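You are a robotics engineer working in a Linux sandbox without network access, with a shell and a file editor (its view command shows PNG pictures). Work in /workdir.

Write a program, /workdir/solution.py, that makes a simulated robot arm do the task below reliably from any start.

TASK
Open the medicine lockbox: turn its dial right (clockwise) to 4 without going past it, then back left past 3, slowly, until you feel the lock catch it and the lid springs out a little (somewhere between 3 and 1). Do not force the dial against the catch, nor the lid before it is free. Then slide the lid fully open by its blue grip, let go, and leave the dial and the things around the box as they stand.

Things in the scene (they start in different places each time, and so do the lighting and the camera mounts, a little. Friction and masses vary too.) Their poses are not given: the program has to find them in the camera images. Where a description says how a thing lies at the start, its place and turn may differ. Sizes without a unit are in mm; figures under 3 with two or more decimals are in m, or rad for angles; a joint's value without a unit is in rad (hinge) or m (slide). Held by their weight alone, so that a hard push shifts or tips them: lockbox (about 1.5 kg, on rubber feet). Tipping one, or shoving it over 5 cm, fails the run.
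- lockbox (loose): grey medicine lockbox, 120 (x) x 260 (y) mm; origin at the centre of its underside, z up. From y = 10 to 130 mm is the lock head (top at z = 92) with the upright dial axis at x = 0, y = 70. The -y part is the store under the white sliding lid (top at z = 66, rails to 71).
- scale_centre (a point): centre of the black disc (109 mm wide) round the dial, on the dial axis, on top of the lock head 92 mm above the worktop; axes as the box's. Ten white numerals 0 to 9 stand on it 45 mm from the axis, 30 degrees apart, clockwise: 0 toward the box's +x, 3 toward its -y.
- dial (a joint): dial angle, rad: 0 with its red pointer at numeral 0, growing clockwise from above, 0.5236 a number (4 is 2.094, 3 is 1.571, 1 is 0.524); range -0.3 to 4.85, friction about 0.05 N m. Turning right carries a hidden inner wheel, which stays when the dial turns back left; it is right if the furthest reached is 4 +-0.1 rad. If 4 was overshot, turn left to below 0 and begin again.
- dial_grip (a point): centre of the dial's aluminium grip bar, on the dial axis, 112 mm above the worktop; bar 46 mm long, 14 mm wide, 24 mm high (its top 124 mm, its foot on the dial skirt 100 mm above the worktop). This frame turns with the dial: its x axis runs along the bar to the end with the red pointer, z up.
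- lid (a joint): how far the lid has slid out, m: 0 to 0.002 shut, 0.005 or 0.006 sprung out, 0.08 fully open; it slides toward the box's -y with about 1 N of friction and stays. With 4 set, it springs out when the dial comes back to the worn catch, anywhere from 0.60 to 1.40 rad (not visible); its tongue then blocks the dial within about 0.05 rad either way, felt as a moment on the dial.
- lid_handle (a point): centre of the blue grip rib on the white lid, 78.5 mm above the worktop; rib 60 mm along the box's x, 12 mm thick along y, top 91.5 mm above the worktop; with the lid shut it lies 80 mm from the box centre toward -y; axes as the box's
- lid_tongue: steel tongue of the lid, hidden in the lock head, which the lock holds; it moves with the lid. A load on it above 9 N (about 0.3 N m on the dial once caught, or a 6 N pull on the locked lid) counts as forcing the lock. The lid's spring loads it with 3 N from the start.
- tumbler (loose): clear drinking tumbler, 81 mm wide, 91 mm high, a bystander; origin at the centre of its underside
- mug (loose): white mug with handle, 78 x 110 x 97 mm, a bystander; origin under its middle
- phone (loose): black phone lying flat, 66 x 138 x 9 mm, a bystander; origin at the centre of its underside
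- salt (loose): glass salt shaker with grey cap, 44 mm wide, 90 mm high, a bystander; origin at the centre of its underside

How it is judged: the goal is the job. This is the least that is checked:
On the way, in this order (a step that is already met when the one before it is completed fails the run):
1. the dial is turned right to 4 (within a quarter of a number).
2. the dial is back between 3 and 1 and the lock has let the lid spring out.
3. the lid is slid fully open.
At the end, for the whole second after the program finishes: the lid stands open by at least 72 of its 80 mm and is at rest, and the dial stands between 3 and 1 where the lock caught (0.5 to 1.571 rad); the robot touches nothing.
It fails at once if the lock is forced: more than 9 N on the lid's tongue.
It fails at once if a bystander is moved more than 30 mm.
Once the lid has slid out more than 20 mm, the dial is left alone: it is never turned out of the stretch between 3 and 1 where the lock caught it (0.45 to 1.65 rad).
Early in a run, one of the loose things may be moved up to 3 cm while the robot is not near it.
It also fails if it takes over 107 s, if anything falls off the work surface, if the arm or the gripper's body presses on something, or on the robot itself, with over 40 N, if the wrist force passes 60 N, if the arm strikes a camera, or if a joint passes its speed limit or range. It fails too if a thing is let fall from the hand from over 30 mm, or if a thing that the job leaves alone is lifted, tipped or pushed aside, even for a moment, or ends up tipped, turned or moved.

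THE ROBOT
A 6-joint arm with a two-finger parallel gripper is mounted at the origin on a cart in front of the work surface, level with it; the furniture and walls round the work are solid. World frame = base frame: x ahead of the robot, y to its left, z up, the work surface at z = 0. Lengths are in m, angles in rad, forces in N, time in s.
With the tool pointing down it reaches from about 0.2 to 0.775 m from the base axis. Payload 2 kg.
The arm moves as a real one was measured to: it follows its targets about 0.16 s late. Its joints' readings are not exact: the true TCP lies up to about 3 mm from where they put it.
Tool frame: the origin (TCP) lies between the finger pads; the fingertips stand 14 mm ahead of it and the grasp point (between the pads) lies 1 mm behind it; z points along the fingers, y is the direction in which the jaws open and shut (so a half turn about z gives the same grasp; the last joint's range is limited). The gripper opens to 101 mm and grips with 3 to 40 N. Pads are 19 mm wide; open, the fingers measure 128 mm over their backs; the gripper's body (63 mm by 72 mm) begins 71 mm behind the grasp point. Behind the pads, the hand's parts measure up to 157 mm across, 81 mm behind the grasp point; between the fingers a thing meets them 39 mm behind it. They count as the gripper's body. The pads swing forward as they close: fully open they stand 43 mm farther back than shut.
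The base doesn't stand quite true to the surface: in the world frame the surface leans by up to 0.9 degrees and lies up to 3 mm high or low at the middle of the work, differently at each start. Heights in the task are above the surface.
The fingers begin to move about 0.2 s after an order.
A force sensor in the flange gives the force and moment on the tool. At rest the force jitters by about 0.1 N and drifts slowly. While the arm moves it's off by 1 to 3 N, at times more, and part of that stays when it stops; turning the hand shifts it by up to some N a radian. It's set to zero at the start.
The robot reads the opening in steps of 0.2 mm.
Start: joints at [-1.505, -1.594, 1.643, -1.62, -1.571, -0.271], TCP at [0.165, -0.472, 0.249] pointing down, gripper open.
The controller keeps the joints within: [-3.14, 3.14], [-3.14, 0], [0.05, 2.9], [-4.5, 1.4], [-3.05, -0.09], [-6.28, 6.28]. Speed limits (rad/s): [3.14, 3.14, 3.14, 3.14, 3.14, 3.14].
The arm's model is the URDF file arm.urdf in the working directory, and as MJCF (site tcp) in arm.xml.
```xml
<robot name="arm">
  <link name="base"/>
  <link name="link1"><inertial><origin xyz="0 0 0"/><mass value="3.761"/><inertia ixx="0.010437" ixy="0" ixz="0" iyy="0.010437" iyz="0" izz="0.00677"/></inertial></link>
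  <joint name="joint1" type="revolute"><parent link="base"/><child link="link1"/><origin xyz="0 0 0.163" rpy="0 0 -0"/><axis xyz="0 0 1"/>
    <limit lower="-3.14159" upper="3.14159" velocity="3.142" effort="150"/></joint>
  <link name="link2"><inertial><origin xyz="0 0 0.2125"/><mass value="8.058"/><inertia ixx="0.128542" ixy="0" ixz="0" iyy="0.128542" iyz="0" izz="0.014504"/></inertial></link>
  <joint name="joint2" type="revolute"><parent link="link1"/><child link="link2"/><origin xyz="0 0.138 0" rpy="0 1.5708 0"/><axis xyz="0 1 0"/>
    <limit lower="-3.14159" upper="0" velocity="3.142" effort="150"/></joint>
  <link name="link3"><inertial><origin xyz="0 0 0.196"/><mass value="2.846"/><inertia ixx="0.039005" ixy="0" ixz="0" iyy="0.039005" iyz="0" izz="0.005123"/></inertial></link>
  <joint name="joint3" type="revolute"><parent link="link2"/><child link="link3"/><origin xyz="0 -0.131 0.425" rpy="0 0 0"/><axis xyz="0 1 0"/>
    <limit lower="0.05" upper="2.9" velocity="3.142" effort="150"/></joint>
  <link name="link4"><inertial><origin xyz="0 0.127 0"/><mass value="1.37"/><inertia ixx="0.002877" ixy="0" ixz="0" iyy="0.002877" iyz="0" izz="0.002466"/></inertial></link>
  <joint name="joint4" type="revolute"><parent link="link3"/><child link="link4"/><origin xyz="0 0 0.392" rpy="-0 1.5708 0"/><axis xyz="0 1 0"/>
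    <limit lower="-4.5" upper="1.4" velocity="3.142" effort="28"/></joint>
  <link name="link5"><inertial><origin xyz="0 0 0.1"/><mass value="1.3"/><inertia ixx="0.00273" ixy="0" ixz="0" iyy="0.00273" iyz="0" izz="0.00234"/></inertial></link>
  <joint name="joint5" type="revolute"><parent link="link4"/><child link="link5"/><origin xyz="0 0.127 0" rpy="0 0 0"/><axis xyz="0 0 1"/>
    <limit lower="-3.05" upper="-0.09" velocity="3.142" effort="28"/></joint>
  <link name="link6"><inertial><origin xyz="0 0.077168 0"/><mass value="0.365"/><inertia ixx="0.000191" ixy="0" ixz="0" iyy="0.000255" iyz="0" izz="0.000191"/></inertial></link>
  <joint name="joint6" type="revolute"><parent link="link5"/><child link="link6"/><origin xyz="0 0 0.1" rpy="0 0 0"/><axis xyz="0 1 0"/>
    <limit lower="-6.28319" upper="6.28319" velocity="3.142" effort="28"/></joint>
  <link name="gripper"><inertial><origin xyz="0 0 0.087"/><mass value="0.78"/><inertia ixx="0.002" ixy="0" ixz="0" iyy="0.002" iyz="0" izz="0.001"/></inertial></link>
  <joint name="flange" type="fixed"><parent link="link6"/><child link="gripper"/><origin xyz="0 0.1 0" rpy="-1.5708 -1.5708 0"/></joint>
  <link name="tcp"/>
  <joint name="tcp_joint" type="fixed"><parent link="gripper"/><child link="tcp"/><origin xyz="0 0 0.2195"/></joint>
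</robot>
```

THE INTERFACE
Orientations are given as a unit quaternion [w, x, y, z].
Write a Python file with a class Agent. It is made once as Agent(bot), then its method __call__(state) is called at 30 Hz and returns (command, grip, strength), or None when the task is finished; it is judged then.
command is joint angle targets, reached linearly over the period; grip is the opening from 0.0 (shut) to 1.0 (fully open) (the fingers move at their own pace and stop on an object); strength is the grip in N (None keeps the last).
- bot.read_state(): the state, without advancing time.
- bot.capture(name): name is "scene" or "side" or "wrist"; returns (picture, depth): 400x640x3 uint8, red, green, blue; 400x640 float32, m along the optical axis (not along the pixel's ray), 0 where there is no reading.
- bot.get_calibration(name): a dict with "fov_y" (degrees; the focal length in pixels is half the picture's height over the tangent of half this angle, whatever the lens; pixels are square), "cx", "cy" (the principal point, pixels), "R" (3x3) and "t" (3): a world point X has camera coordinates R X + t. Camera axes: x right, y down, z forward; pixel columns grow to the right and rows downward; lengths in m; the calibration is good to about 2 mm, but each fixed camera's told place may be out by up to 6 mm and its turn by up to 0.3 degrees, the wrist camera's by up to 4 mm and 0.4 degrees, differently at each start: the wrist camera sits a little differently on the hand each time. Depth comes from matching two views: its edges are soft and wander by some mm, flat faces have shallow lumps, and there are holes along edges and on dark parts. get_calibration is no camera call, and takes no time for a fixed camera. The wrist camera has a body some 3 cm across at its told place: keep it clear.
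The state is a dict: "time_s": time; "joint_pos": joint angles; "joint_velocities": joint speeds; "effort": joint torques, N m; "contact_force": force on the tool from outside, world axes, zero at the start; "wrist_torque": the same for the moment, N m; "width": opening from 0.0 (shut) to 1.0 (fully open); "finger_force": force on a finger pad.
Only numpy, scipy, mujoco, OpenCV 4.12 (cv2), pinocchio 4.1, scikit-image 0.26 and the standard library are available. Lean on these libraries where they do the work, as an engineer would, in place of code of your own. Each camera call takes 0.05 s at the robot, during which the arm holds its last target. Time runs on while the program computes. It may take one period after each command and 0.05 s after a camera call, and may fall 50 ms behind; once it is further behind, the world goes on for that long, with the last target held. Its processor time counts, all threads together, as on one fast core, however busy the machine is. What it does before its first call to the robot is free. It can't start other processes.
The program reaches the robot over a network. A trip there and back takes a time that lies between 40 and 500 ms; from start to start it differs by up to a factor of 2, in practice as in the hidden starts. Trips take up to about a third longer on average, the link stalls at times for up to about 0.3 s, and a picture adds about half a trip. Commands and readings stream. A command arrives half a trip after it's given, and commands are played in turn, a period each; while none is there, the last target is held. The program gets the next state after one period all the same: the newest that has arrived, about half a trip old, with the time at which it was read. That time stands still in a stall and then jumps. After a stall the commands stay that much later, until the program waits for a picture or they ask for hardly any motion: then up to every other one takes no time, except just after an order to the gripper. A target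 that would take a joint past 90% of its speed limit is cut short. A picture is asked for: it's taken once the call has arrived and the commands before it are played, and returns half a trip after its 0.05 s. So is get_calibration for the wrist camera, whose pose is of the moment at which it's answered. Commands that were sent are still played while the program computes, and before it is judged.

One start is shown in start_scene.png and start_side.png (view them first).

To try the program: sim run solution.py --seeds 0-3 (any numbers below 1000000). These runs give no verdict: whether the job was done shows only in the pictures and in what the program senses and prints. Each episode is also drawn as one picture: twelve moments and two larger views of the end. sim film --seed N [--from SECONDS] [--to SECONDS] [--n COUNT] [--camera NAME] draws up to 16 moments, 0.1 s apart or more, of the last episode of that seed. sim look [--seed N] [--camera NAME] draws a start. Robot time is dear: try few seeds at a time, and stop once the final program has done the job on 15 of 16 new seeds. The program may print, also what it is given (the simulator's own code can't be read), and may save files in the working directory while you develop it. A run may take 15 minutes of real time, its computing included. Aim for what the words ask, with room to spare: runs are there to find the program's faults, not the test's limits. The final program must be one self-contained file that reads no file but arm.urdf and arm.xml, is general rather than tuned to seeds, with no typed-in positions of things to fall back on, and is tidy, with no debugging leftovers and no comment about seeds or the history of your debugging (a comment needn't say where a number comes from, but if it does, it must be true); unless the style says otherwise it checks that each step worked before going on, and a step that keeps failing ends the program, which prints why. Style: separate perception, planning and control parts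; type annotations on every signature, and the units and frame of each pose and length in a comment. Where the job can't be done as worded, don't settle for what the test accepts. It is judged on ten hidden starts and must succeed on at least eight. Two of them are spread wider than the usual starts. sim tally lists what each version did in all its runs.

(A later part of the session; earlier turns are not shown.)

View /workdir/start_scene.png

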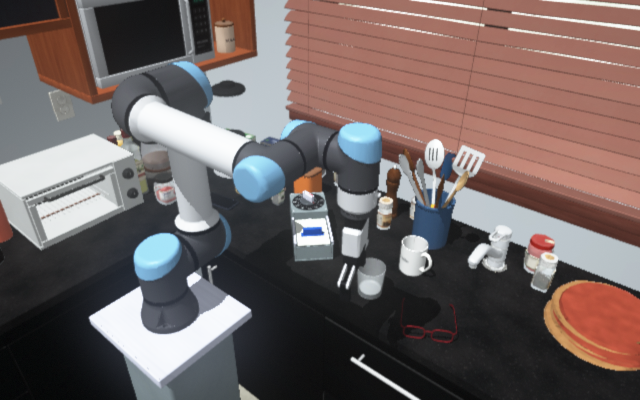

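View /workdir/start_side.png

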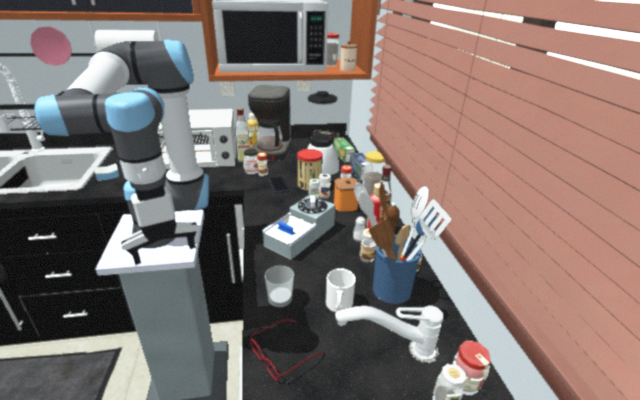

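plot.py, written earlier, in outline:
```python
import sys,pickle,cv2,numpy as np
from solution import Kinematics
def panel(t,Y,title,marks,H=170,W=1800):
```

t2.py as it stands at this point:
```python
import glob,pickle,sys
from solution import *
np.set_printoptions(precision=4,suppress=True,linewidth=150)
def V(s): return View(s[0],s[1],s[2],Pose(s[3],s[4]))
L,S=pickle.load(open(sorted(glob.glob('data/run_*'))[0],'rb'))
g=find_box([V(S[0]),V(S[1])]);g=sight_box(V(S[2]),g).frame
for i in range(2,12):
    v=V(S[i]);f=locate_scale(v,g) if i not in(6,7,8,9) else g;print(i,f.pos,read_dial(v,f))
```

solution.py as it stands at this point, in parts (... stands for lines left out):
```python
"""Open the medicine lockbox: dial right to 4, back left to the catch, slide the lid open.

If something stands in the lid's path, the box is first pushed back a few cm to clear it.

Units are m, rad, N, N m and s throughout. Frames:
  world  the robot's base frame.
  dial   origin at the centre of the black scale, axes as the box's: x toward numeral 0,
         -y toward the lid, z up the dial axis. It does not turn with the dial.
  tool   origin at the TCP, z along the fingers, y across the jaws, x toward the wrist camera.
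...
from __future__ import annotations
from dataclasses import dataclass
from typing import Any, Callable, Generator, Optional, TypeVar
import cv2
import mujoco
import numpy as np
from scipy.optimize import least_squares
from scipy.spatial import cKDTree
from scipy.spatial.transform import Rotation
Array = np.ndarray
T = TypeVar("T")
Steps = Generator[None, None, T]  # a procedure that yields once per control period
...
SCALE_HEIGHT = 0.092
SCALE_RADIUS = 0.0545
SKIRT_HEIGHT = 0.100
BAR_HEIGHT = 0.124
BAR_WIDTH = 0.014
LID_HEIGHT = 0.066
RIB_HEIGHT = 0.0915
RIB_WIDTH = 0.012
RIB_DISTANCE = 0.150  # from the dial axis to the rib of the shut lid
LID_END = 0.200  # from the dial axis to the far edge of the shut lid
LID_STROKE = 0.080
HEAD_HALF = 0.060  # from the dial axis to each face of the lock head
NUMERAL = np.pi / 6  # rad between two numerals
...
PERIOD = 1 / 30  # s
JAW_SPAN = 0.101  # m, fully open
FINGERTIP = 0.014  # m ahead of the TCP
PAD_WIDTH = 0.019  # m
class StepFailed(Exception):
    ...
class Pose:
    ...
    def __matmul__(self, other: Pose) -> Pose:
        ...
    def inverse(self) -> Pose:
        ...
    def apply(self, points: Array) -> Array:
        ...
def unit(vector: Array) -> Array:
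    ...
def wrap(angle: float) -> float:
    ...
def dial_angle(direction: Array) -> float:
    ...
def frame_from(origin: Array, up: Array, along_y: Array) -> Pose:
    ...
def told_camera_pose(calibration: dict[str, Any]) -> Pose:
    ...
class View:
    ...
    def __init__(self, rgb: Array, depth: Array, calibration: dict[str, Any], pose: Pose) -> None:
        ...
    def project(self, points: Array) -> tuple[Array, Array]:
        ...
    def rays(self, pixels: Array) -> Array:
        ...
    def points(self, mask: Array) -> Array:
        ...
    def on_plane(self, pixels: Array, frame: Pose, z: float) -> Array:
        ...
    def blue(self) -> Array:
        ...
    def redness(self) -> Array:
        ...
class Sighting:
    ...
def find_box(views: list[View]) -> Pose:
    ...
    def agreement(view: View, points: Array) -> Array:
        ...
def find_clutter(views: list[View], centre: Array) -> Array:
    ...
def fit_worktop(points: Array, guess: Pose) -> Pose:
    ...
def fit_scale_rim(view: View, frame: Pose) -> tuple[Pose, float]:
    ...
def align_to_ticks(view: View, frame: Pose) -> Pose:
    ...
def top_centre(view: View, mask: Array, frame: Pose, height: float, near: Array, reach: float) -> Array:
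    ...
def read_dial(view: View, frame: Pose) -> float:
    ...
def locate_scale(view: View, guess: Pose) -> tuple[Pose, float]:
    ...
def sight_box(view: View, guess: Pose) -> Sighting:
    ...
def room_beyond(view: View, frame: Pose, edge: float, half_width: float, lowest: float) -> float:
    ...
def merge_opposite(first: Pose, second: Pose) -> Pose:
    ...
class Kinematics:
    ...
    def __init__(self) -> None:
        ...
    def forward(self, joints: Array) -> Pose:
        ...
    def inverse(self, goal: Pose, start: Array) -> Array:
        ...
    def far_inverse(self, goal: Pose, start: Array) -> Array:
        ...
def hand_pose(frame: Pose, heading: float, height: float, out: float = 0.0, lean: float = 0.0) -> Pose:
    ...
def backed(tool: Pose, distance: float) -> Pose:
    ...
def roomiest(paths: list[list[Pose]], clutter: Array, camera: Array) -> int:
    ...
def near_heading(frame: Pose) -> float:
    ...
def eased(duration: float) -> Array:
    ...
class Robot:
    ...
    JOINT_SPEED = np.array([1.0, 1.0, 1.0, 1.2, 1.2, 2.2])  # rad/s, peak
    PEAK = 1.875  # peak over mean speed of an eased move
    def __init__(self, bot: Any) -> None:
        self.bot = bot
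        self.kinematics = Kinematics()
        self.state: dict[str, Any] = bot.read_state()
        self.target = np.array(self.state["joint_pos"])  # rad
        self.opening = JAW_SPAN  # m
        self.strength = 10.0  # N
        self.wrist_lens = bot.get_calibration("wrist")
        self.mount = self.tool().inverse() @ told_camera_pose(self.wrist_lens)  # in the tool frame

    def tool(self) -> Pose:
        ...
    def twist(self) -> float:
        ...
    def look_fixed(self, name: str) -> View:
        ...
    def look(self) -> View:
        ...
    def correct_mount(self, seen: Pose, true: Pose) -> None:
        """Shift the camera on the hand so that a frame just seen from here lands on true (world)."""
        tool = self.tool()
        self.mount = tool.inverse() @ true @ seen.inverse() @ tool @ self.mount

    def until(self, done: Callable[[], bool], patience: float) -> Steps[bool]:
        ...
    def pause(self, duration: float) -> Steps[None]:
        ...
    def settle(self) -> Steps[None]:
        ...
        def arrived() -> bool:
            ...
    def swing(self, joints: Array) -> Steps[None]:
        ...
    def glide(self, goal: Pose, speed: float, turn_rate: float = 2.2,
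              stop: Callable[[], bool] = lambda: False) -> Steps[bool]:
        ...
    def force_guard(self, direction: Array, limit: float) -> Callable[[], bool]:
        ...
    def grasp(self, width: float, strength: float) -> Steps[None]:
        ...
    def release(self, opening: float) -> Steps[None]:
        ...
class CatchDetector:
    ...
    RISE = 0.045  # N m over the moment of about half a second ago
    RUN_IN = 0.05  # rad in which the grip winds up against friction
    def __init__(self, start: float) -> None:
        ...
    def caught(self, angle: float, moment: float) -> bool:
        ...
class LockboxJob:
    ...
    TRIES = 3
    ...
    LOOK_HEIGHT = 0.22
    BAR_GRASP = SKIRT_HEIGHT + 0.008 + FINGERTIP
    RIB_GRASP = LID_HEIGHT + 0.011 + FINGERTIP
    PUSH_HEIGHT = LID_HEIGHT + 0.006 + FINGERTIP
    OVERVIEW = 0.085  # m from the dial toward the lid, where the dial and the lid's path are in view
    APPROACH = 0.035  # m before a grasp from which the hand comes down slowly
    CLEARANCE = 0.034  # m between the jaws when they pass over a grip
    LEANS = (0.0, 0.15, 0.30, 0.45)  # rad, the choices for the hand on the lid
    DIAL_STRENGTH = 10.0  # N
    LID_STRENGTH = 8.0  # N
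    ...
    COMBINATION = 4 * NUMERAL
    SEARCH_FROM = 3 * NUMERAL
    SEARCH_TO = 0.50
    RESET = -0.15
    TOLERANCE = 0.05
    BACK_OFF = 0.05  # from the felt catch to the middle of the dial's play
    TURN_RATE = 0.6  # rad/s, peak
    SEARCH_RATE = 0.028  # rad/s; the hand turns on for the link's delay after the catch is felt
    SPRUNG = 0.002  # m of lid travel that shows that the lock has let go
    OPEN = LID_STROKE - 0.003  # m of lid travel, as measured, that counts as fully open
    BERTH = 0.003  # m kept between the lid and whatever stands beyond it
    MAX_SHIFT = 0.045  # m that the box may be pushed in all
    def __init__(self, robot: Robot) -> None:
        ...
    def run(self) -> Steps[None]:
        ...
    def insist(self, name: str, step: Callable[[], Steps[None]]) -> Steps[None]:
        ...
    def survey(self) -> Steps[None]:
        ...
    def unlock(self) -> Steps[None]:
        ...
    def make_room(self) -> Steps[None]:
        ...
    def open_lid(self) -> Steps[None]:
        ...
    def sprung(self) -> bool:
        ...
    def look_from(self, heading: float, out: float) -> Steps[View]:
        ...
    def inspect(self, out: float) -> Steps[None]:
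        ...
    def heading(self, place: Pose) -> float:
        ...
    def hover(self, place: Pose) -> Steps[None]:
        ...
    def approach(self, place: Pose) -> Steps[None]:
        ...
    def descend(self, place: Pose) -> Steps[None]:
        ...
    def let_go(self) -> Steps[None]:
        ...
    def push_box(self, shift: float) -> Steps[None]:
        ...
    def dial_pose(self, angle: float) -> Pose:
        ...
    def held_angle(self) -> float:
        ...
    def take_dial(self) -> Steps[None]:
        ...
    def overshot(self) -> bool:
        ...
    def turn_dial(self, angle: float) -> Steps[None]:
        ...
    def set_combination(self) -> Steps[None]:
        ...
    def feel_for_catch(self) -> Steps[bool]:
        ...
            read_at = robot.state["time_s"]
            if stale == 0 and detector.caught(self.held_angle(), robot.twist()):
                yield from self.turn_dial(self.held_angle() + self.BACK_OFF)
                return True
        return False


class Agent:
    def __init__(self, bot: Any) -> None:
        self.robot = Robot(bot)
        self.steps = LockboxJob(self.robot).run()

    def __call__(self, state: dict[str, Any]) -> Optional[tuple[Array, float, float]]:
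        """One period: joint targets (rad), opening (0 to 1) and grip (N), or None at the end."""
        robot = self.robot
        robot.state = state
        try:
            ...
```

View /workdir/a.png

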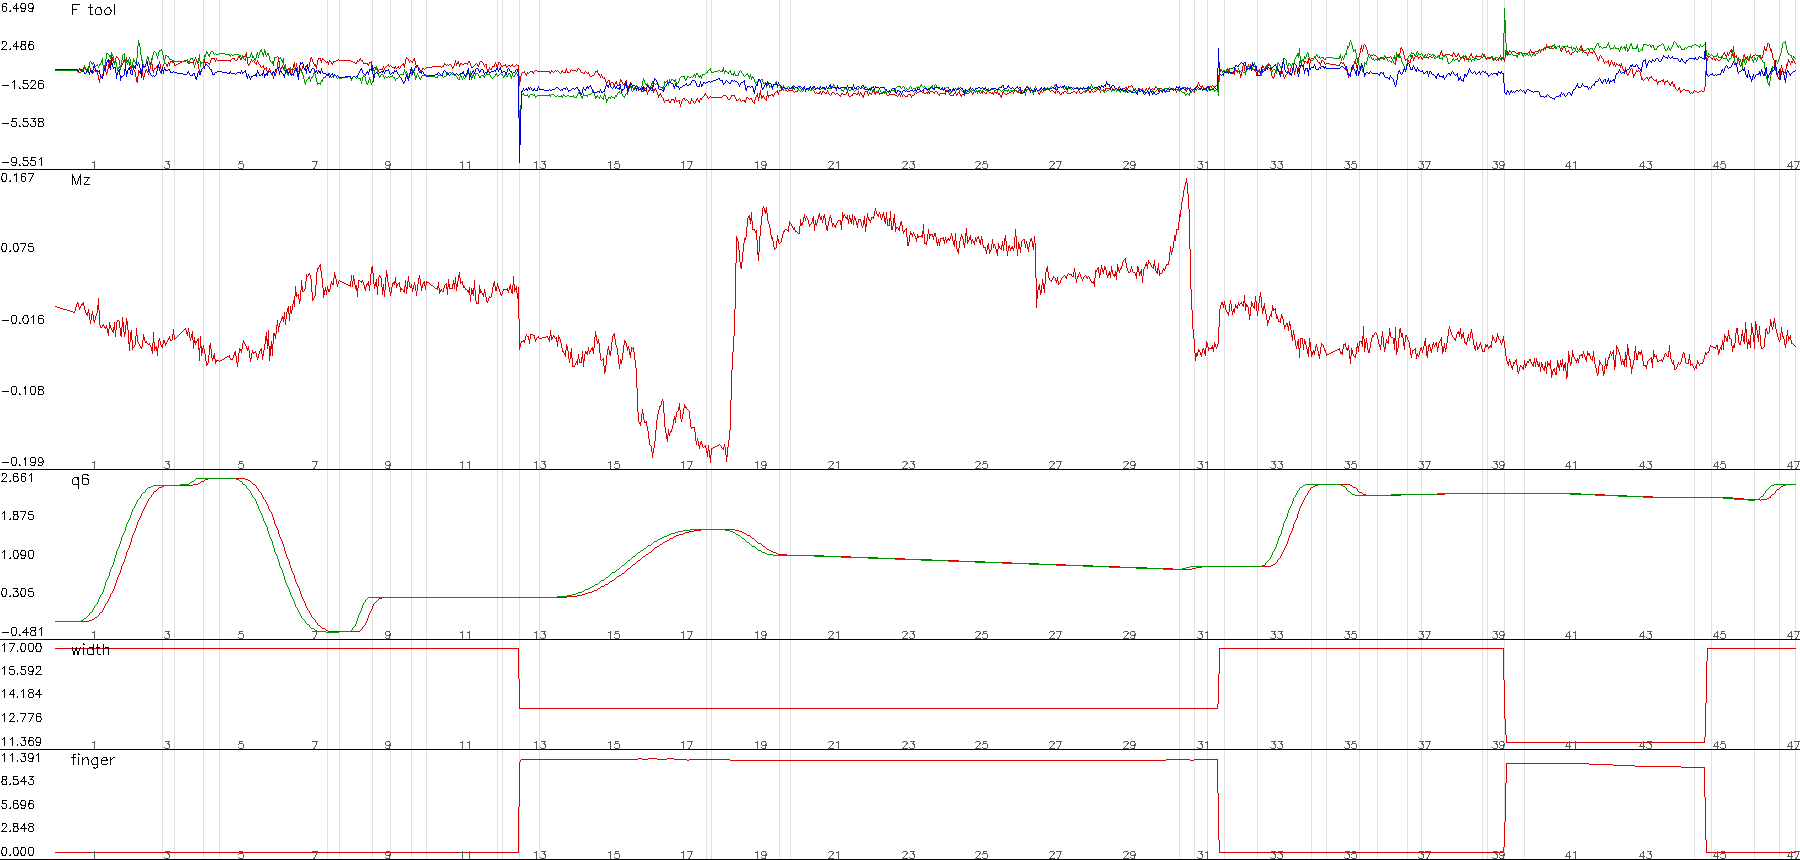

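```bash
cd /workdir; python - <<'E'
s=open('solution.py').read()
def rep(a,b):
    global s
    assert s.count(a)==1,a
    s=s.replace(a,b)
rep("the box is first pushed back a few cm to clear it.","the unlocked box is pushed back a few cm to clear it.")
rep('''        self.mount = self.tool().inverse() @ told_camera_pose(self.wrist_lens)  # in the tool frame''','''        # The wrist camera in the tool frame, m.
        self.mount = self.tool().inverse() @ told_camera_pose(self.wrist_lens)''')
rep("lands on true (world).","lands on true (world, m).")
rep('''"""Shift the camera on the hand so that a frame just seen from here''','''"""Shift the camera on the hand so that a frame just seen''')
rep('''class Agent:
''','''class Agent:
    """Runs the job, one control period a call."""

''')
open('solution.py','w').write(s)
E
cat > t4.py <<'E'
import glob,pickle,collections
from solution import *
rng=np.random.default_rng(0)
def V(s,g=1,t=(1,1,1),h=0): return View(np.clip(s[0]*np.array(t)*g+h+rng.normal(0,2,s[0].shape),0,255).astype(np.uint8),s[1],s[2],Pose(s[3],s[4]))
W=collections.defaultdict(lambda:np.zeros(4));bad=collections.Counter();n=0
for f in sorted(glob.glob('data/run_*'))[1:]:
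  L,S=pickle.load(open(f,'rb'));g0=find_box([V(S[0]),V(S[1])]);g=sight_box(V(S[2]),g0).frame
  for m in((.55,(1,1,1),0),(1.4,(1,1,1),0),(1,(1.1,1,.85),0),(1,(.87,1,1.12),0),(.9,(1,1,1),35)):
    try:
      c=find_box([V(S[0],*m),V(S[1],*m)]);sight_box(V(S[2],*m),Pose(c.rot,c.pos+[.021,-.021,0]))
    except StepFailed as e: bad[m,'coarse',str(e)]+=1
    for i in (3,4,-1):
      a=sight_box(V(S[i]),g if i>0 else Pose(g.rot,g.pos+.02*g.rot[:,1]));n+=1
      try:b=sight_box(V(S[i],*m),a.frame)
      except StepFailed as e: bad[m,i,str(e)]+=1;continue
      d=a.frame.inverse()@b.frame
      W[m]=np.maximum(W[m],[np.linalg.norm(d.pos)*1e3,Rotation.from_matrix(d.rot).magnitude(),abs(a.lid-b.lid)*1e3,abs(a.dial-b.dial)])
for k,v in W.items():print(k,v.round(3))
print(n,bad)
E
python t4.py
cat solution.py logtail.py > dev.py; cat >> dev.py <<'E'
_f={'over':True,'false':True}
_td=LockboxJob.turn_dial
def _turn(s,a):
    if a==s.COMBINATION and _f['over']: _f['over']=False;a+=.25
    yield from _td(s,a)
LockboxJob.turn_dial=_turn
_c=CatchDetector.caught
def _caught(s,a,m):
    if _f['false'] and a<1.47: _f['false']=False;return True
    return _c(s,a,m)
CatchDetector.caught=_caught
E
sim run dev.py --seeds 38; python plot.py $(ls -t data/run_*|head -1) >/dev/null
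```

View /workdir/a.png

```text
(0.55, (1, 1, 1), 0) [0.026 0.    0.109 0.005]
(1.4, (1, 1, 1), 0) [0.063 0.001 0.194 0.004]
(1, (1.1, 1, 0.85), 0) [0.037 0.    0.707 0.005]
(1, (0.87, 1, 1.12), 0) [0.031 0.    0.238 0.01 ]
(0.9, (1, 1, 1), 35) [0.027 0.    0.358 0.007]
150 Counter()
seed 38: ran (86.24 s, 0.73 s of it while the program computed)
  peaks (forces smoothed over 0.04 s; joint_speed as a share of its limit): {'wrist_N': 6.85, 'joint_speed': 0.68}
  printed:
    Trouble in unlocking: the pointer stands +0.24 rad from 4.
    Trouble in unlocking: the dial met resistance, but the lid has not sprung out.
    Done: the lid is open by 79.8 mm, the dial stands at 2.55.
    data/run_1799220121.50_2392.pkl
seed 38 drawn, picture: /workdir/pics/film_50_38.png
1 run
```

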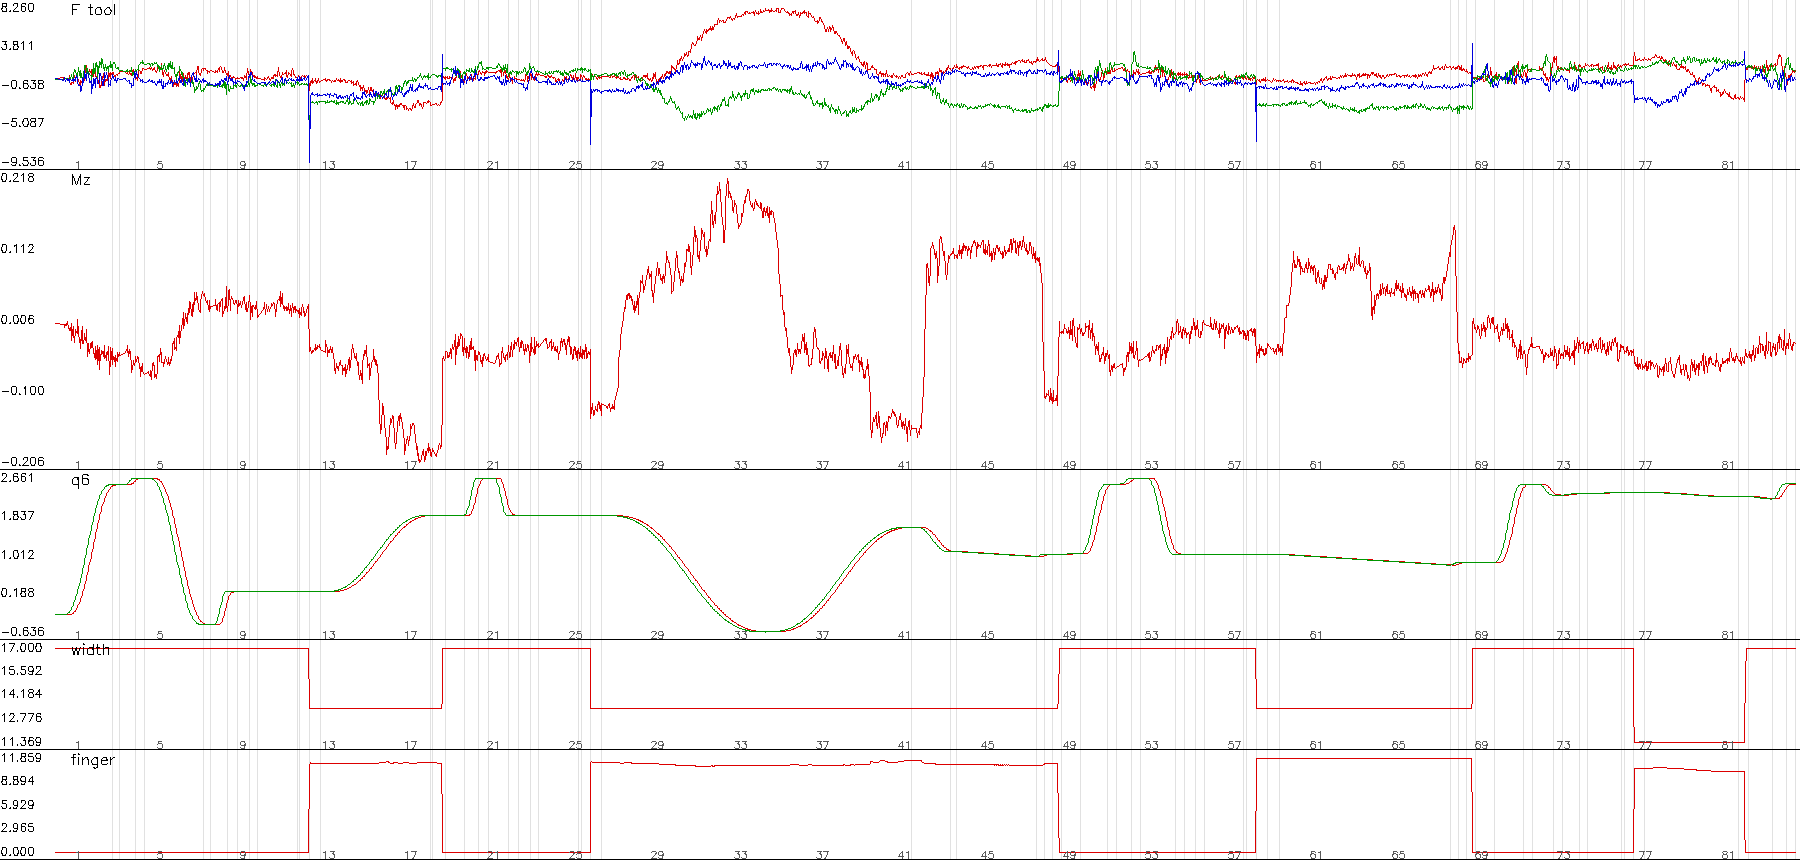

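```bash
cd /workdir; md5sum solution.py; sim run solution.py --seeds 1000-1003 | tee f1.txt; sim run solution.py --seeds 1004-1007 | tee f2.txt
```

```text
8386fdbfb1dac438c85e0f4b058803f3  solution.py
seed 1000: ran (56.55 s, 0.36 s of it while the program computed)
  peaks (forces smoothed over 0.04 s; joint_speed as a share of its limit): {'wrist_N': 3.24, 'joint_speed': 0.68}
  printed:
    Done: the lid is open by 80.0 mm, the dial stands at 2.23.
seed 1001: ran (65.08 s, 0.5 s of it while the program computed)
  peaks (forces smoothed over 0.04 s; joint_speed as a share of its limit): {'wrist_N': 3.24, 'joint_speed': 0.68}
  printed:
    Done: the lid is open by 79.5 mm, the dial stands at 1.71.
seed 1002: ran (54.23 s, 0.36 s of it while the program computed)
  peaks (forces smoothed over 0.04 s; joint_speed as a share of its limit): {'wrist_N': 4.35, 'joint_speed': 0.69}
  printed:
    Done: the lid is open by 80.0 mm, the dial stands at 2.37.
seed 1003: ran (74.45 s, 0.57 s of it while the program computed)
  peaks (forces smoothed over 0.04 s; joint_speed as a share of its limit): {'wrist_N': 4.0, 'joint_speed': 0.68}
  printed:
    Done: the lid is open by 79.3 mm, the dial stands at 1.28.
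seed 1000 drawn, picture: /workdir/pics/film_54_1000.png
seed 1001 drawn, picture: /workdir/pics/film_54_1001.png
seed 1002 drawn, picture: /workdir/pics/film_54_1002.png
seed 1003 drawn, picture: /workdir/pics/film_54_1003.png
4 run
seed 1004: ran (57.25 s, 0.36 s of it while the program computed)
  peaks (forces smoothed over 0.04 s; joint_speed as a share of its limit): {'wrist_N': 3.36, 'joint_speed': 0.68}
  printed:
    Done: the lid is open by 79.8 mm, the dial stands at 2.04.
seed 1005: ran (66.77 s, 0.37 s of it while the program computed)
  peaks (forces smoothed over 0.04 s; joint_speed as a share of its limit): {'wrist_N': 3.64, 'joint_speed': 0.69}
  printed:
    Done: the lid is open by 79.9 mm, the dial stands at 1.62.
seed 1006: ran (60.88 s, 0.41 s of it while the program computed)
  peaks (forces smoothed over 0.04 s; joint_speed as a share of its limit): {'wrist_N': 4.71, 'joint_speed': 0.69}
  printed:
    Done: the lid is open by 80.1 mm, the dial stands at 2.04.
seed 1007: ran (74.33 s, 0.45 s of it while the program computed)
  peaks (forces smoothed over 0.04 s; joint_speed as a share of its limit): {'wrist_N': 4.16, 'joint_speed': 0.68}
  printed:
    Done: the lid is open by 80.2 mm, the dial stands at 1.24.
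seed 1004 drawn, picture: /workdir/pics/film_58_1004.png
seed 1005 drawn, picture: /workdir/pics/film_58_1005.png
seed 1006 drawn, picture: /workdir/pics/film_58_1006.png
seed 1007 drawn, picture: /workdir/pics/film_58_1007.png
4 run
```

```bash
cd /workdir; sim run solution.py --seeds 1008-1011 | tee f3.txt; sim run solution.py --seeds 1012-1015 | tee f4.txt
python - <<'E'
import cv2,glob,numpy as np
for n,rg in(('a',range(1000,1008)),('b',range(1008,1016))):
    T=[]
    for s in rg:
        im=cv2.imread(glob.glob(f'pics/film_*_{s}.png')[0])
        st=cv2.resize(im[85:205,110:270],(400,300),interpolation=cv2.INTER_CUBIC);en=cv2.resize(im[535:655,1010:1170],(400,300),interpolation=cv2.INTER_CUBIC)
        t=np.hstack([st,en,cv2.resize(im[675:,:600],(400,300),interpolation=cv2.INTER_AREA)]);cv2.putText(t,str(s),(5,20),0,.7,(0,255,255),2);T.append(t)
    cv2.imwrite(n+'.png',np.vstack([np.hstack(T[i:i+2]) for i in range(0,8,2)]))
E
```

View /workdir/a.png

View /workdir/b.png

```text
seed 1008: ran (54.01 s, 0.22 s of it while the program computed)
  peaks (forces smoothed over 0.04 s; joint_speed as a share of its limit): {'wrist_N': 3.76, 'joint_speed': 0.69}
  printed:
    Done: the lid is open by 79.8 mm, the dial stands at 2.26.
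seed 1009: ran (65.43 s, 0.29 s of it while the program computed)
  peaks (forces smoothed over 0.04 s; joint_speed as a share of its limit): {'wrist_N': 3.33, 'joint_speed': 0.69}
  printed:
    Done: the lid is open by 79.9 mm, the dial stands at 1.73.
seed 1010: ran (59.26 s, 0.42 s of it while the program computed)
  peaks (forces smoothed over 0.04 s; joint_speed as a share of its limit): {'wrist_N': 3.75, 'joint_speed': 0.68}
  printed:
    Done: the lid is open by 79.9 mm, the dial stands at 2.04.
seed 1011: ran (62.76 s, 0.38 s of it while the program computed)
  peaks (forces smoothed over 0.04 s; joint_speed as a share of its limit): {'wrist_N': 4.45, 'joint_speed': 0.68}
  printed:
    Done: the lid is open by 79.3 mm, the dial stands at 1.90.
seed 1008 drawn, picture: /workdir/pics/film_62_1008.png
seed 1009 drawn, picture: /workdir/pics/film_62_1009.png
seed 1010 drawn, picture: /workdir/pics/film_62_1010.png
seed 1011 drawn, picture: /workdir/pics/film_62_1011.png
4 run
seed 1012: ran (65.69 s, 0.48 s of it while the program computed)
  peaks (forces smoothed over 0.04 s; joint_speed as a share of its limit): {'wrist_N': 3.27, 'joint_speed': 0.69}
  printed:
    Done: the lid is open by 79.8 mm, the dial stands at 1.78.
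seed 1013: ran (61.05 s, 0.53 s of it while the program computed)
  peaks (forces smoothed over 0.04 s; joint_speed as a share of its limit): {'wrist_N': 4.08, 'joint_speed': 0.68}
  printed:
    Done: the lid is open by 79.2 mm, the dial stands at 1.89.
seed 1014: ran (53.3 s, 0.23 s of it while the program computed)
  peaks (forces smoothed over 0.04 s; joint_speed as a share of its limit): {'wrist_N': 3.9, 'joint_speed': 0.68}
  printed:
    Done: the lid is open by 79.6 mm, the dial stands at 2.35.
seed 1015: ran (59.61 s, 0.36 s of it while the program computed)
  peaks (forces smoothed over 0.04 s; joint_speed as a share of its limit): {'wrist_N': 3.63, 'joint_speed': 0.69}
  printed:
    Done: the lid is open by 79.2 mm, the dial stands at 2.13.
seed 1012 drawn, picture: /workdir/pics/film_66_1012.png
seed 1013 drawn, picture: /workdir/pics/film_66_1013.png
seed 1014 drawn, picture: /workdir/pics/film_66_1014.png
seed 1015 drawn, picture: /workdir/pics/film_66_1015.png
4 run
```

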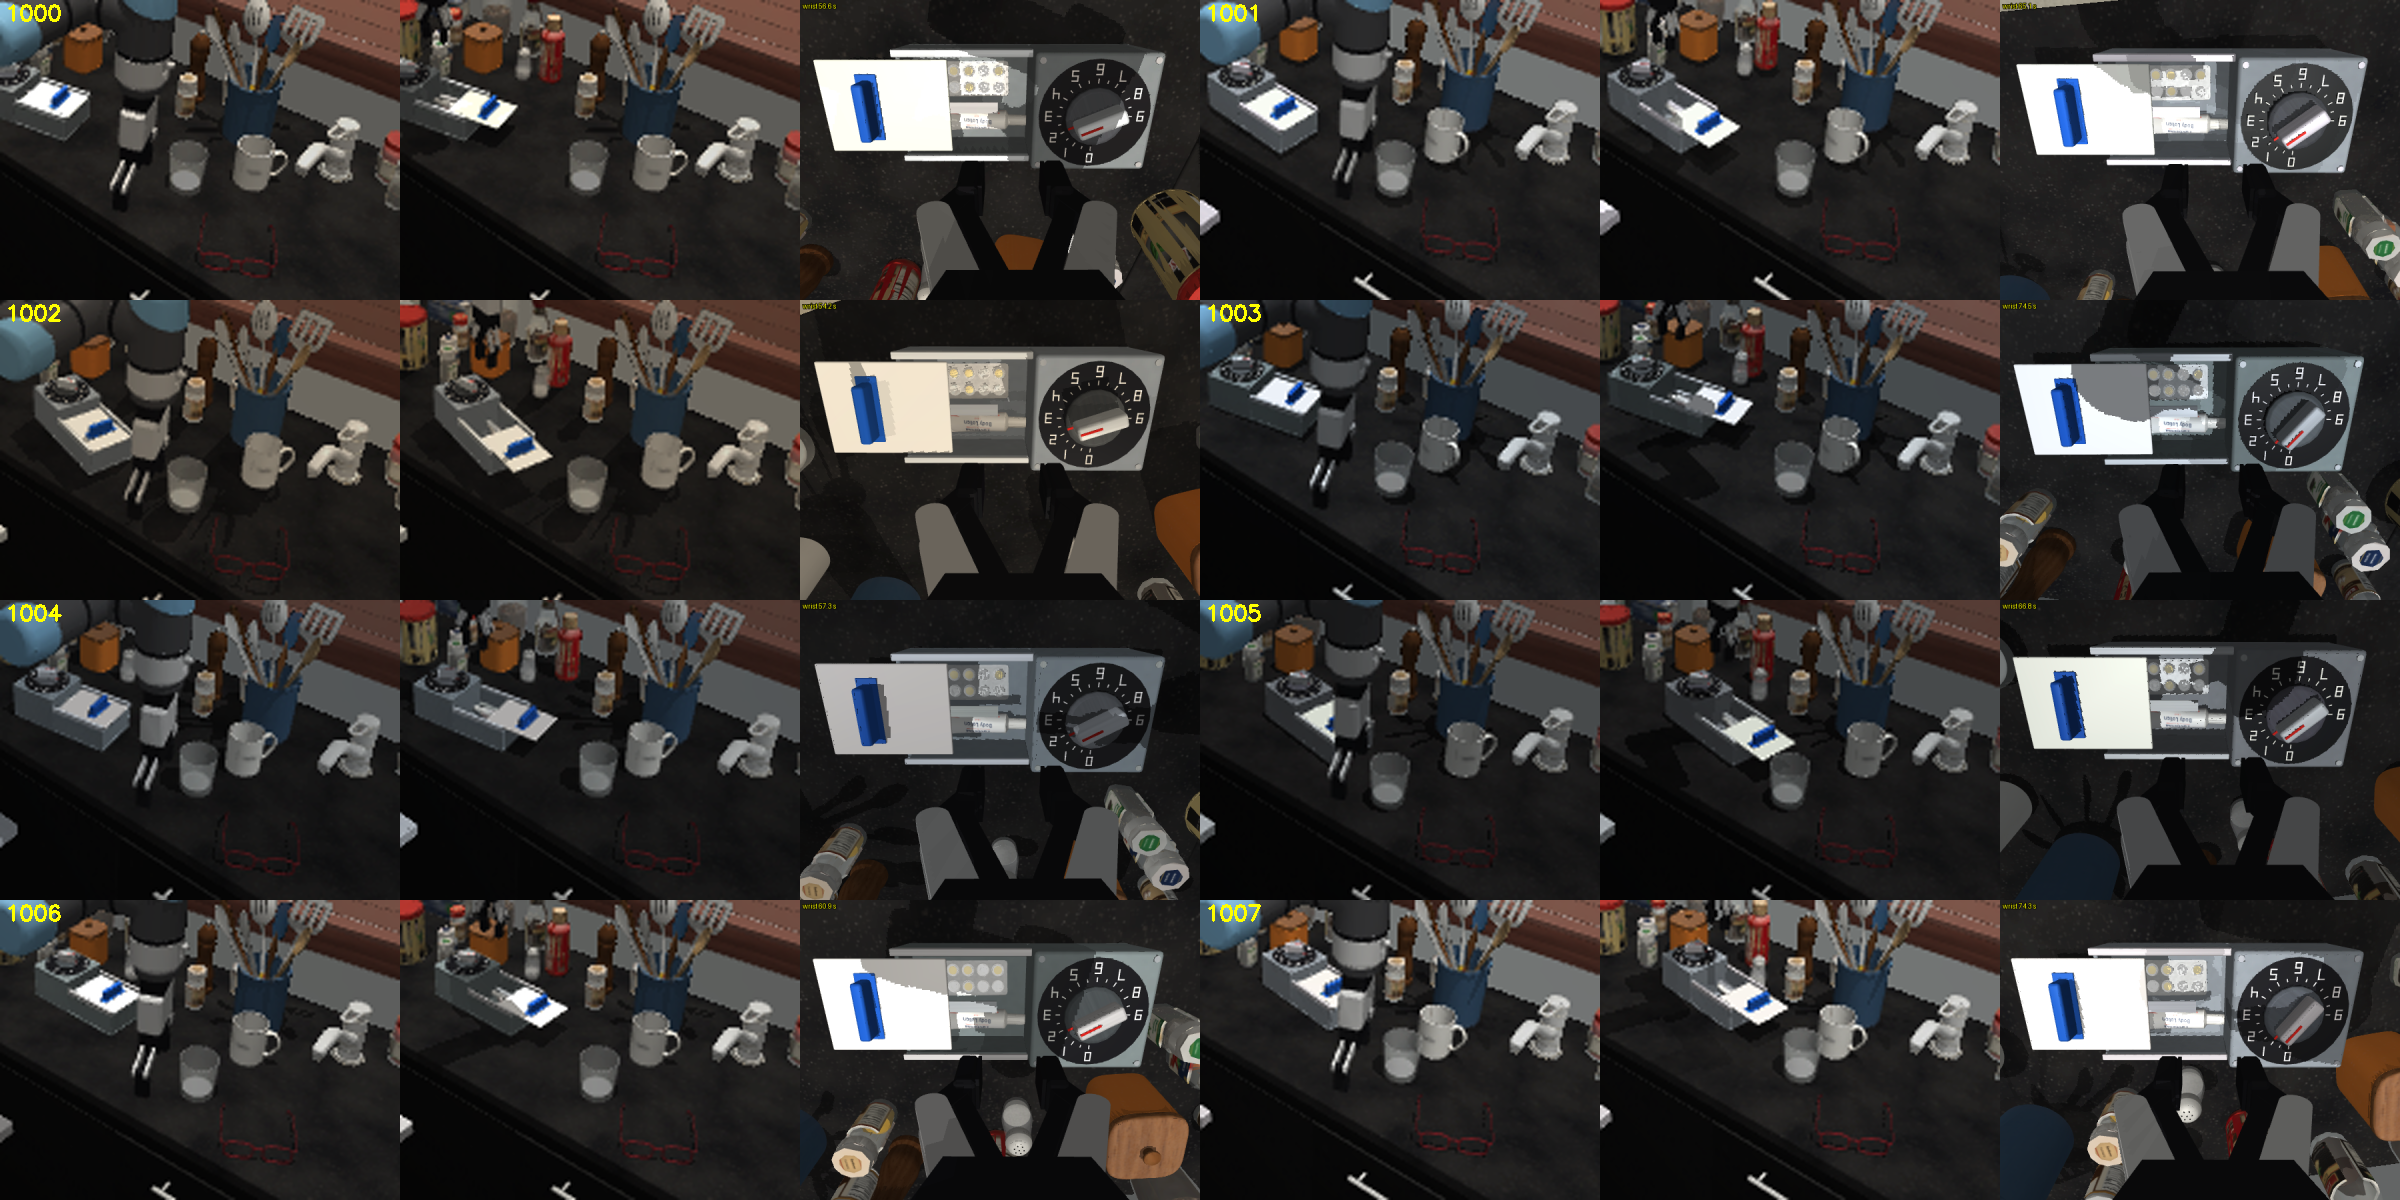

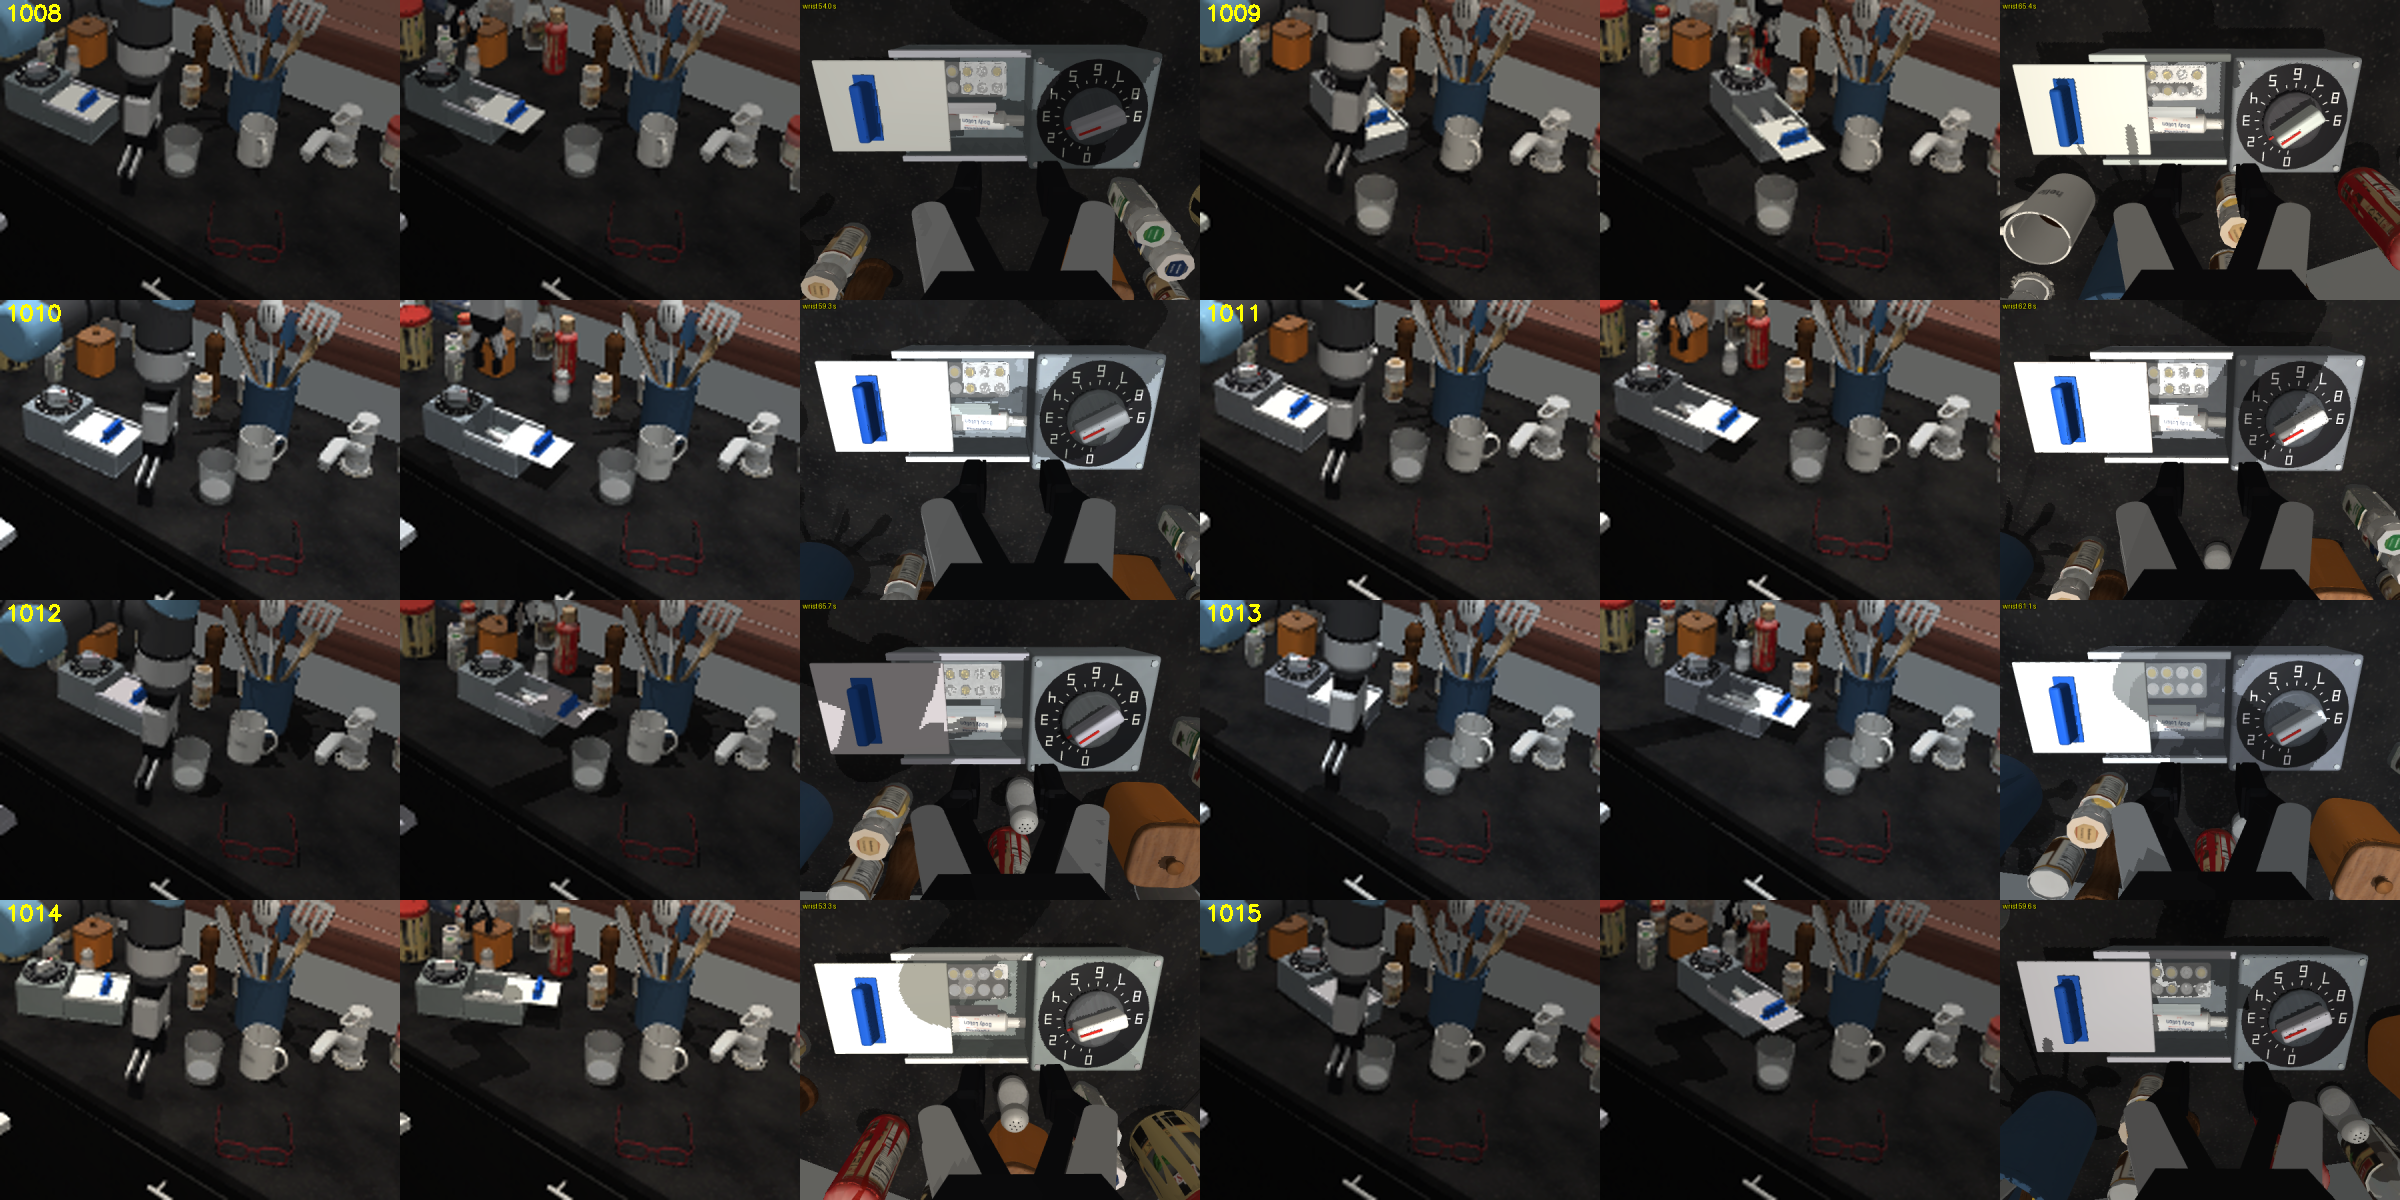

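```bash
cd /workdir; python - <<'E'
import glob
from plot import *
for f in sorted(glob.glob('data/run_*')):
    d=load(f);n=d['n'];M=d['M'][:,2];k=np.nonzero(np.char.find(n,'feel_for_catch')>=0)[0];e=np.nonzero(np.char.endswith(n,'feel_for_catch'))[0][-1]
    print(f[-12:],round(M[e-5:k[-1]].max()-np.median(M[k[-1]+25:k[-1]+35]),3))
E
sim tally | tail -20; mkdir -p dev && mv an.py base.py probe.py t?.py dev.py logtail.py plot.py summ.py lane.py clr.py f?.txt a.png b.png data dev/; rm -rf __pycache__; md5sum solution.py; grep -niE "seed|debug|pickle" solution.py; ls
```

```text
.73_1464.pkl 0.209
.59_1579.pkl 0.133
.79_1577.pkl 0.142
.37_1576.pkl 0.14
.11_1627.pkl 0.153
.16_1648.pkl 0.131
.99_2140.pkl 0.153
.21_2139.pkl 0.163
.13_2259.pkl 0.163
.59_2260.pkl 0.166
.26_2263.pkl 0.154
.50_2392.pkl 0.152
version 1, probe.py: 3 runs, on seeds 0-2; peak wrist force 0 N, highest fall 0 mm, largest shift of a thing to be left alone 0 mm
version 2, probe.py: 3 runs, on seeds 0-2; peak wrist force 0 N, highest fall 0 mm, largest shift of a thing to be left alone 0 mm
version 3, dev.py: 1 runs, on seeds 0; peak wrist force 4 N, highest fall 0 mm, largest shift of a thing to be left alone 0 mm
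version 4, dev.py: 5 runs, on seeds 1-3,15,18; peak wrist force 5 N, highest fall 0 mm, largest shift of a thing to be left alone 26 mm
version 5, probe.py: 32 runs, on seeds 20-51; peak wrist force 0 N, highest fall 0 mm, largest shift of a thing to be left alone 1 mm
version 6, dev.py: 2 runs, on seeds 18,51; peak wrist force 7 N, highest fall 0 mm, largest shift of a thing to be left alone 0 mm
version 7, dev.py: 3 runs, on seeds 38,46,51; peak wrist force 7 N, highest fall 0 mm, largest shift of a thing to be left alone 0 mm
version 8, dev.py: 1 runs, on seeds 38; peak wrist force 7 N, highest fall 0 mm, largest shift of a thing to be left alone 0 mm
version 9, solution.py as it stands: 16 runs, on seeds 1000-1015; peak wrist force 5 N, highest fall 0 mm, largest shift of a thing to be left alone 0 mm
8386fdbfb1dac438c85e0f4b058803f3  solution.py
arm.urdf
arm.xml
dev
pics
solution.py
start_scene.png
start_side.png
```

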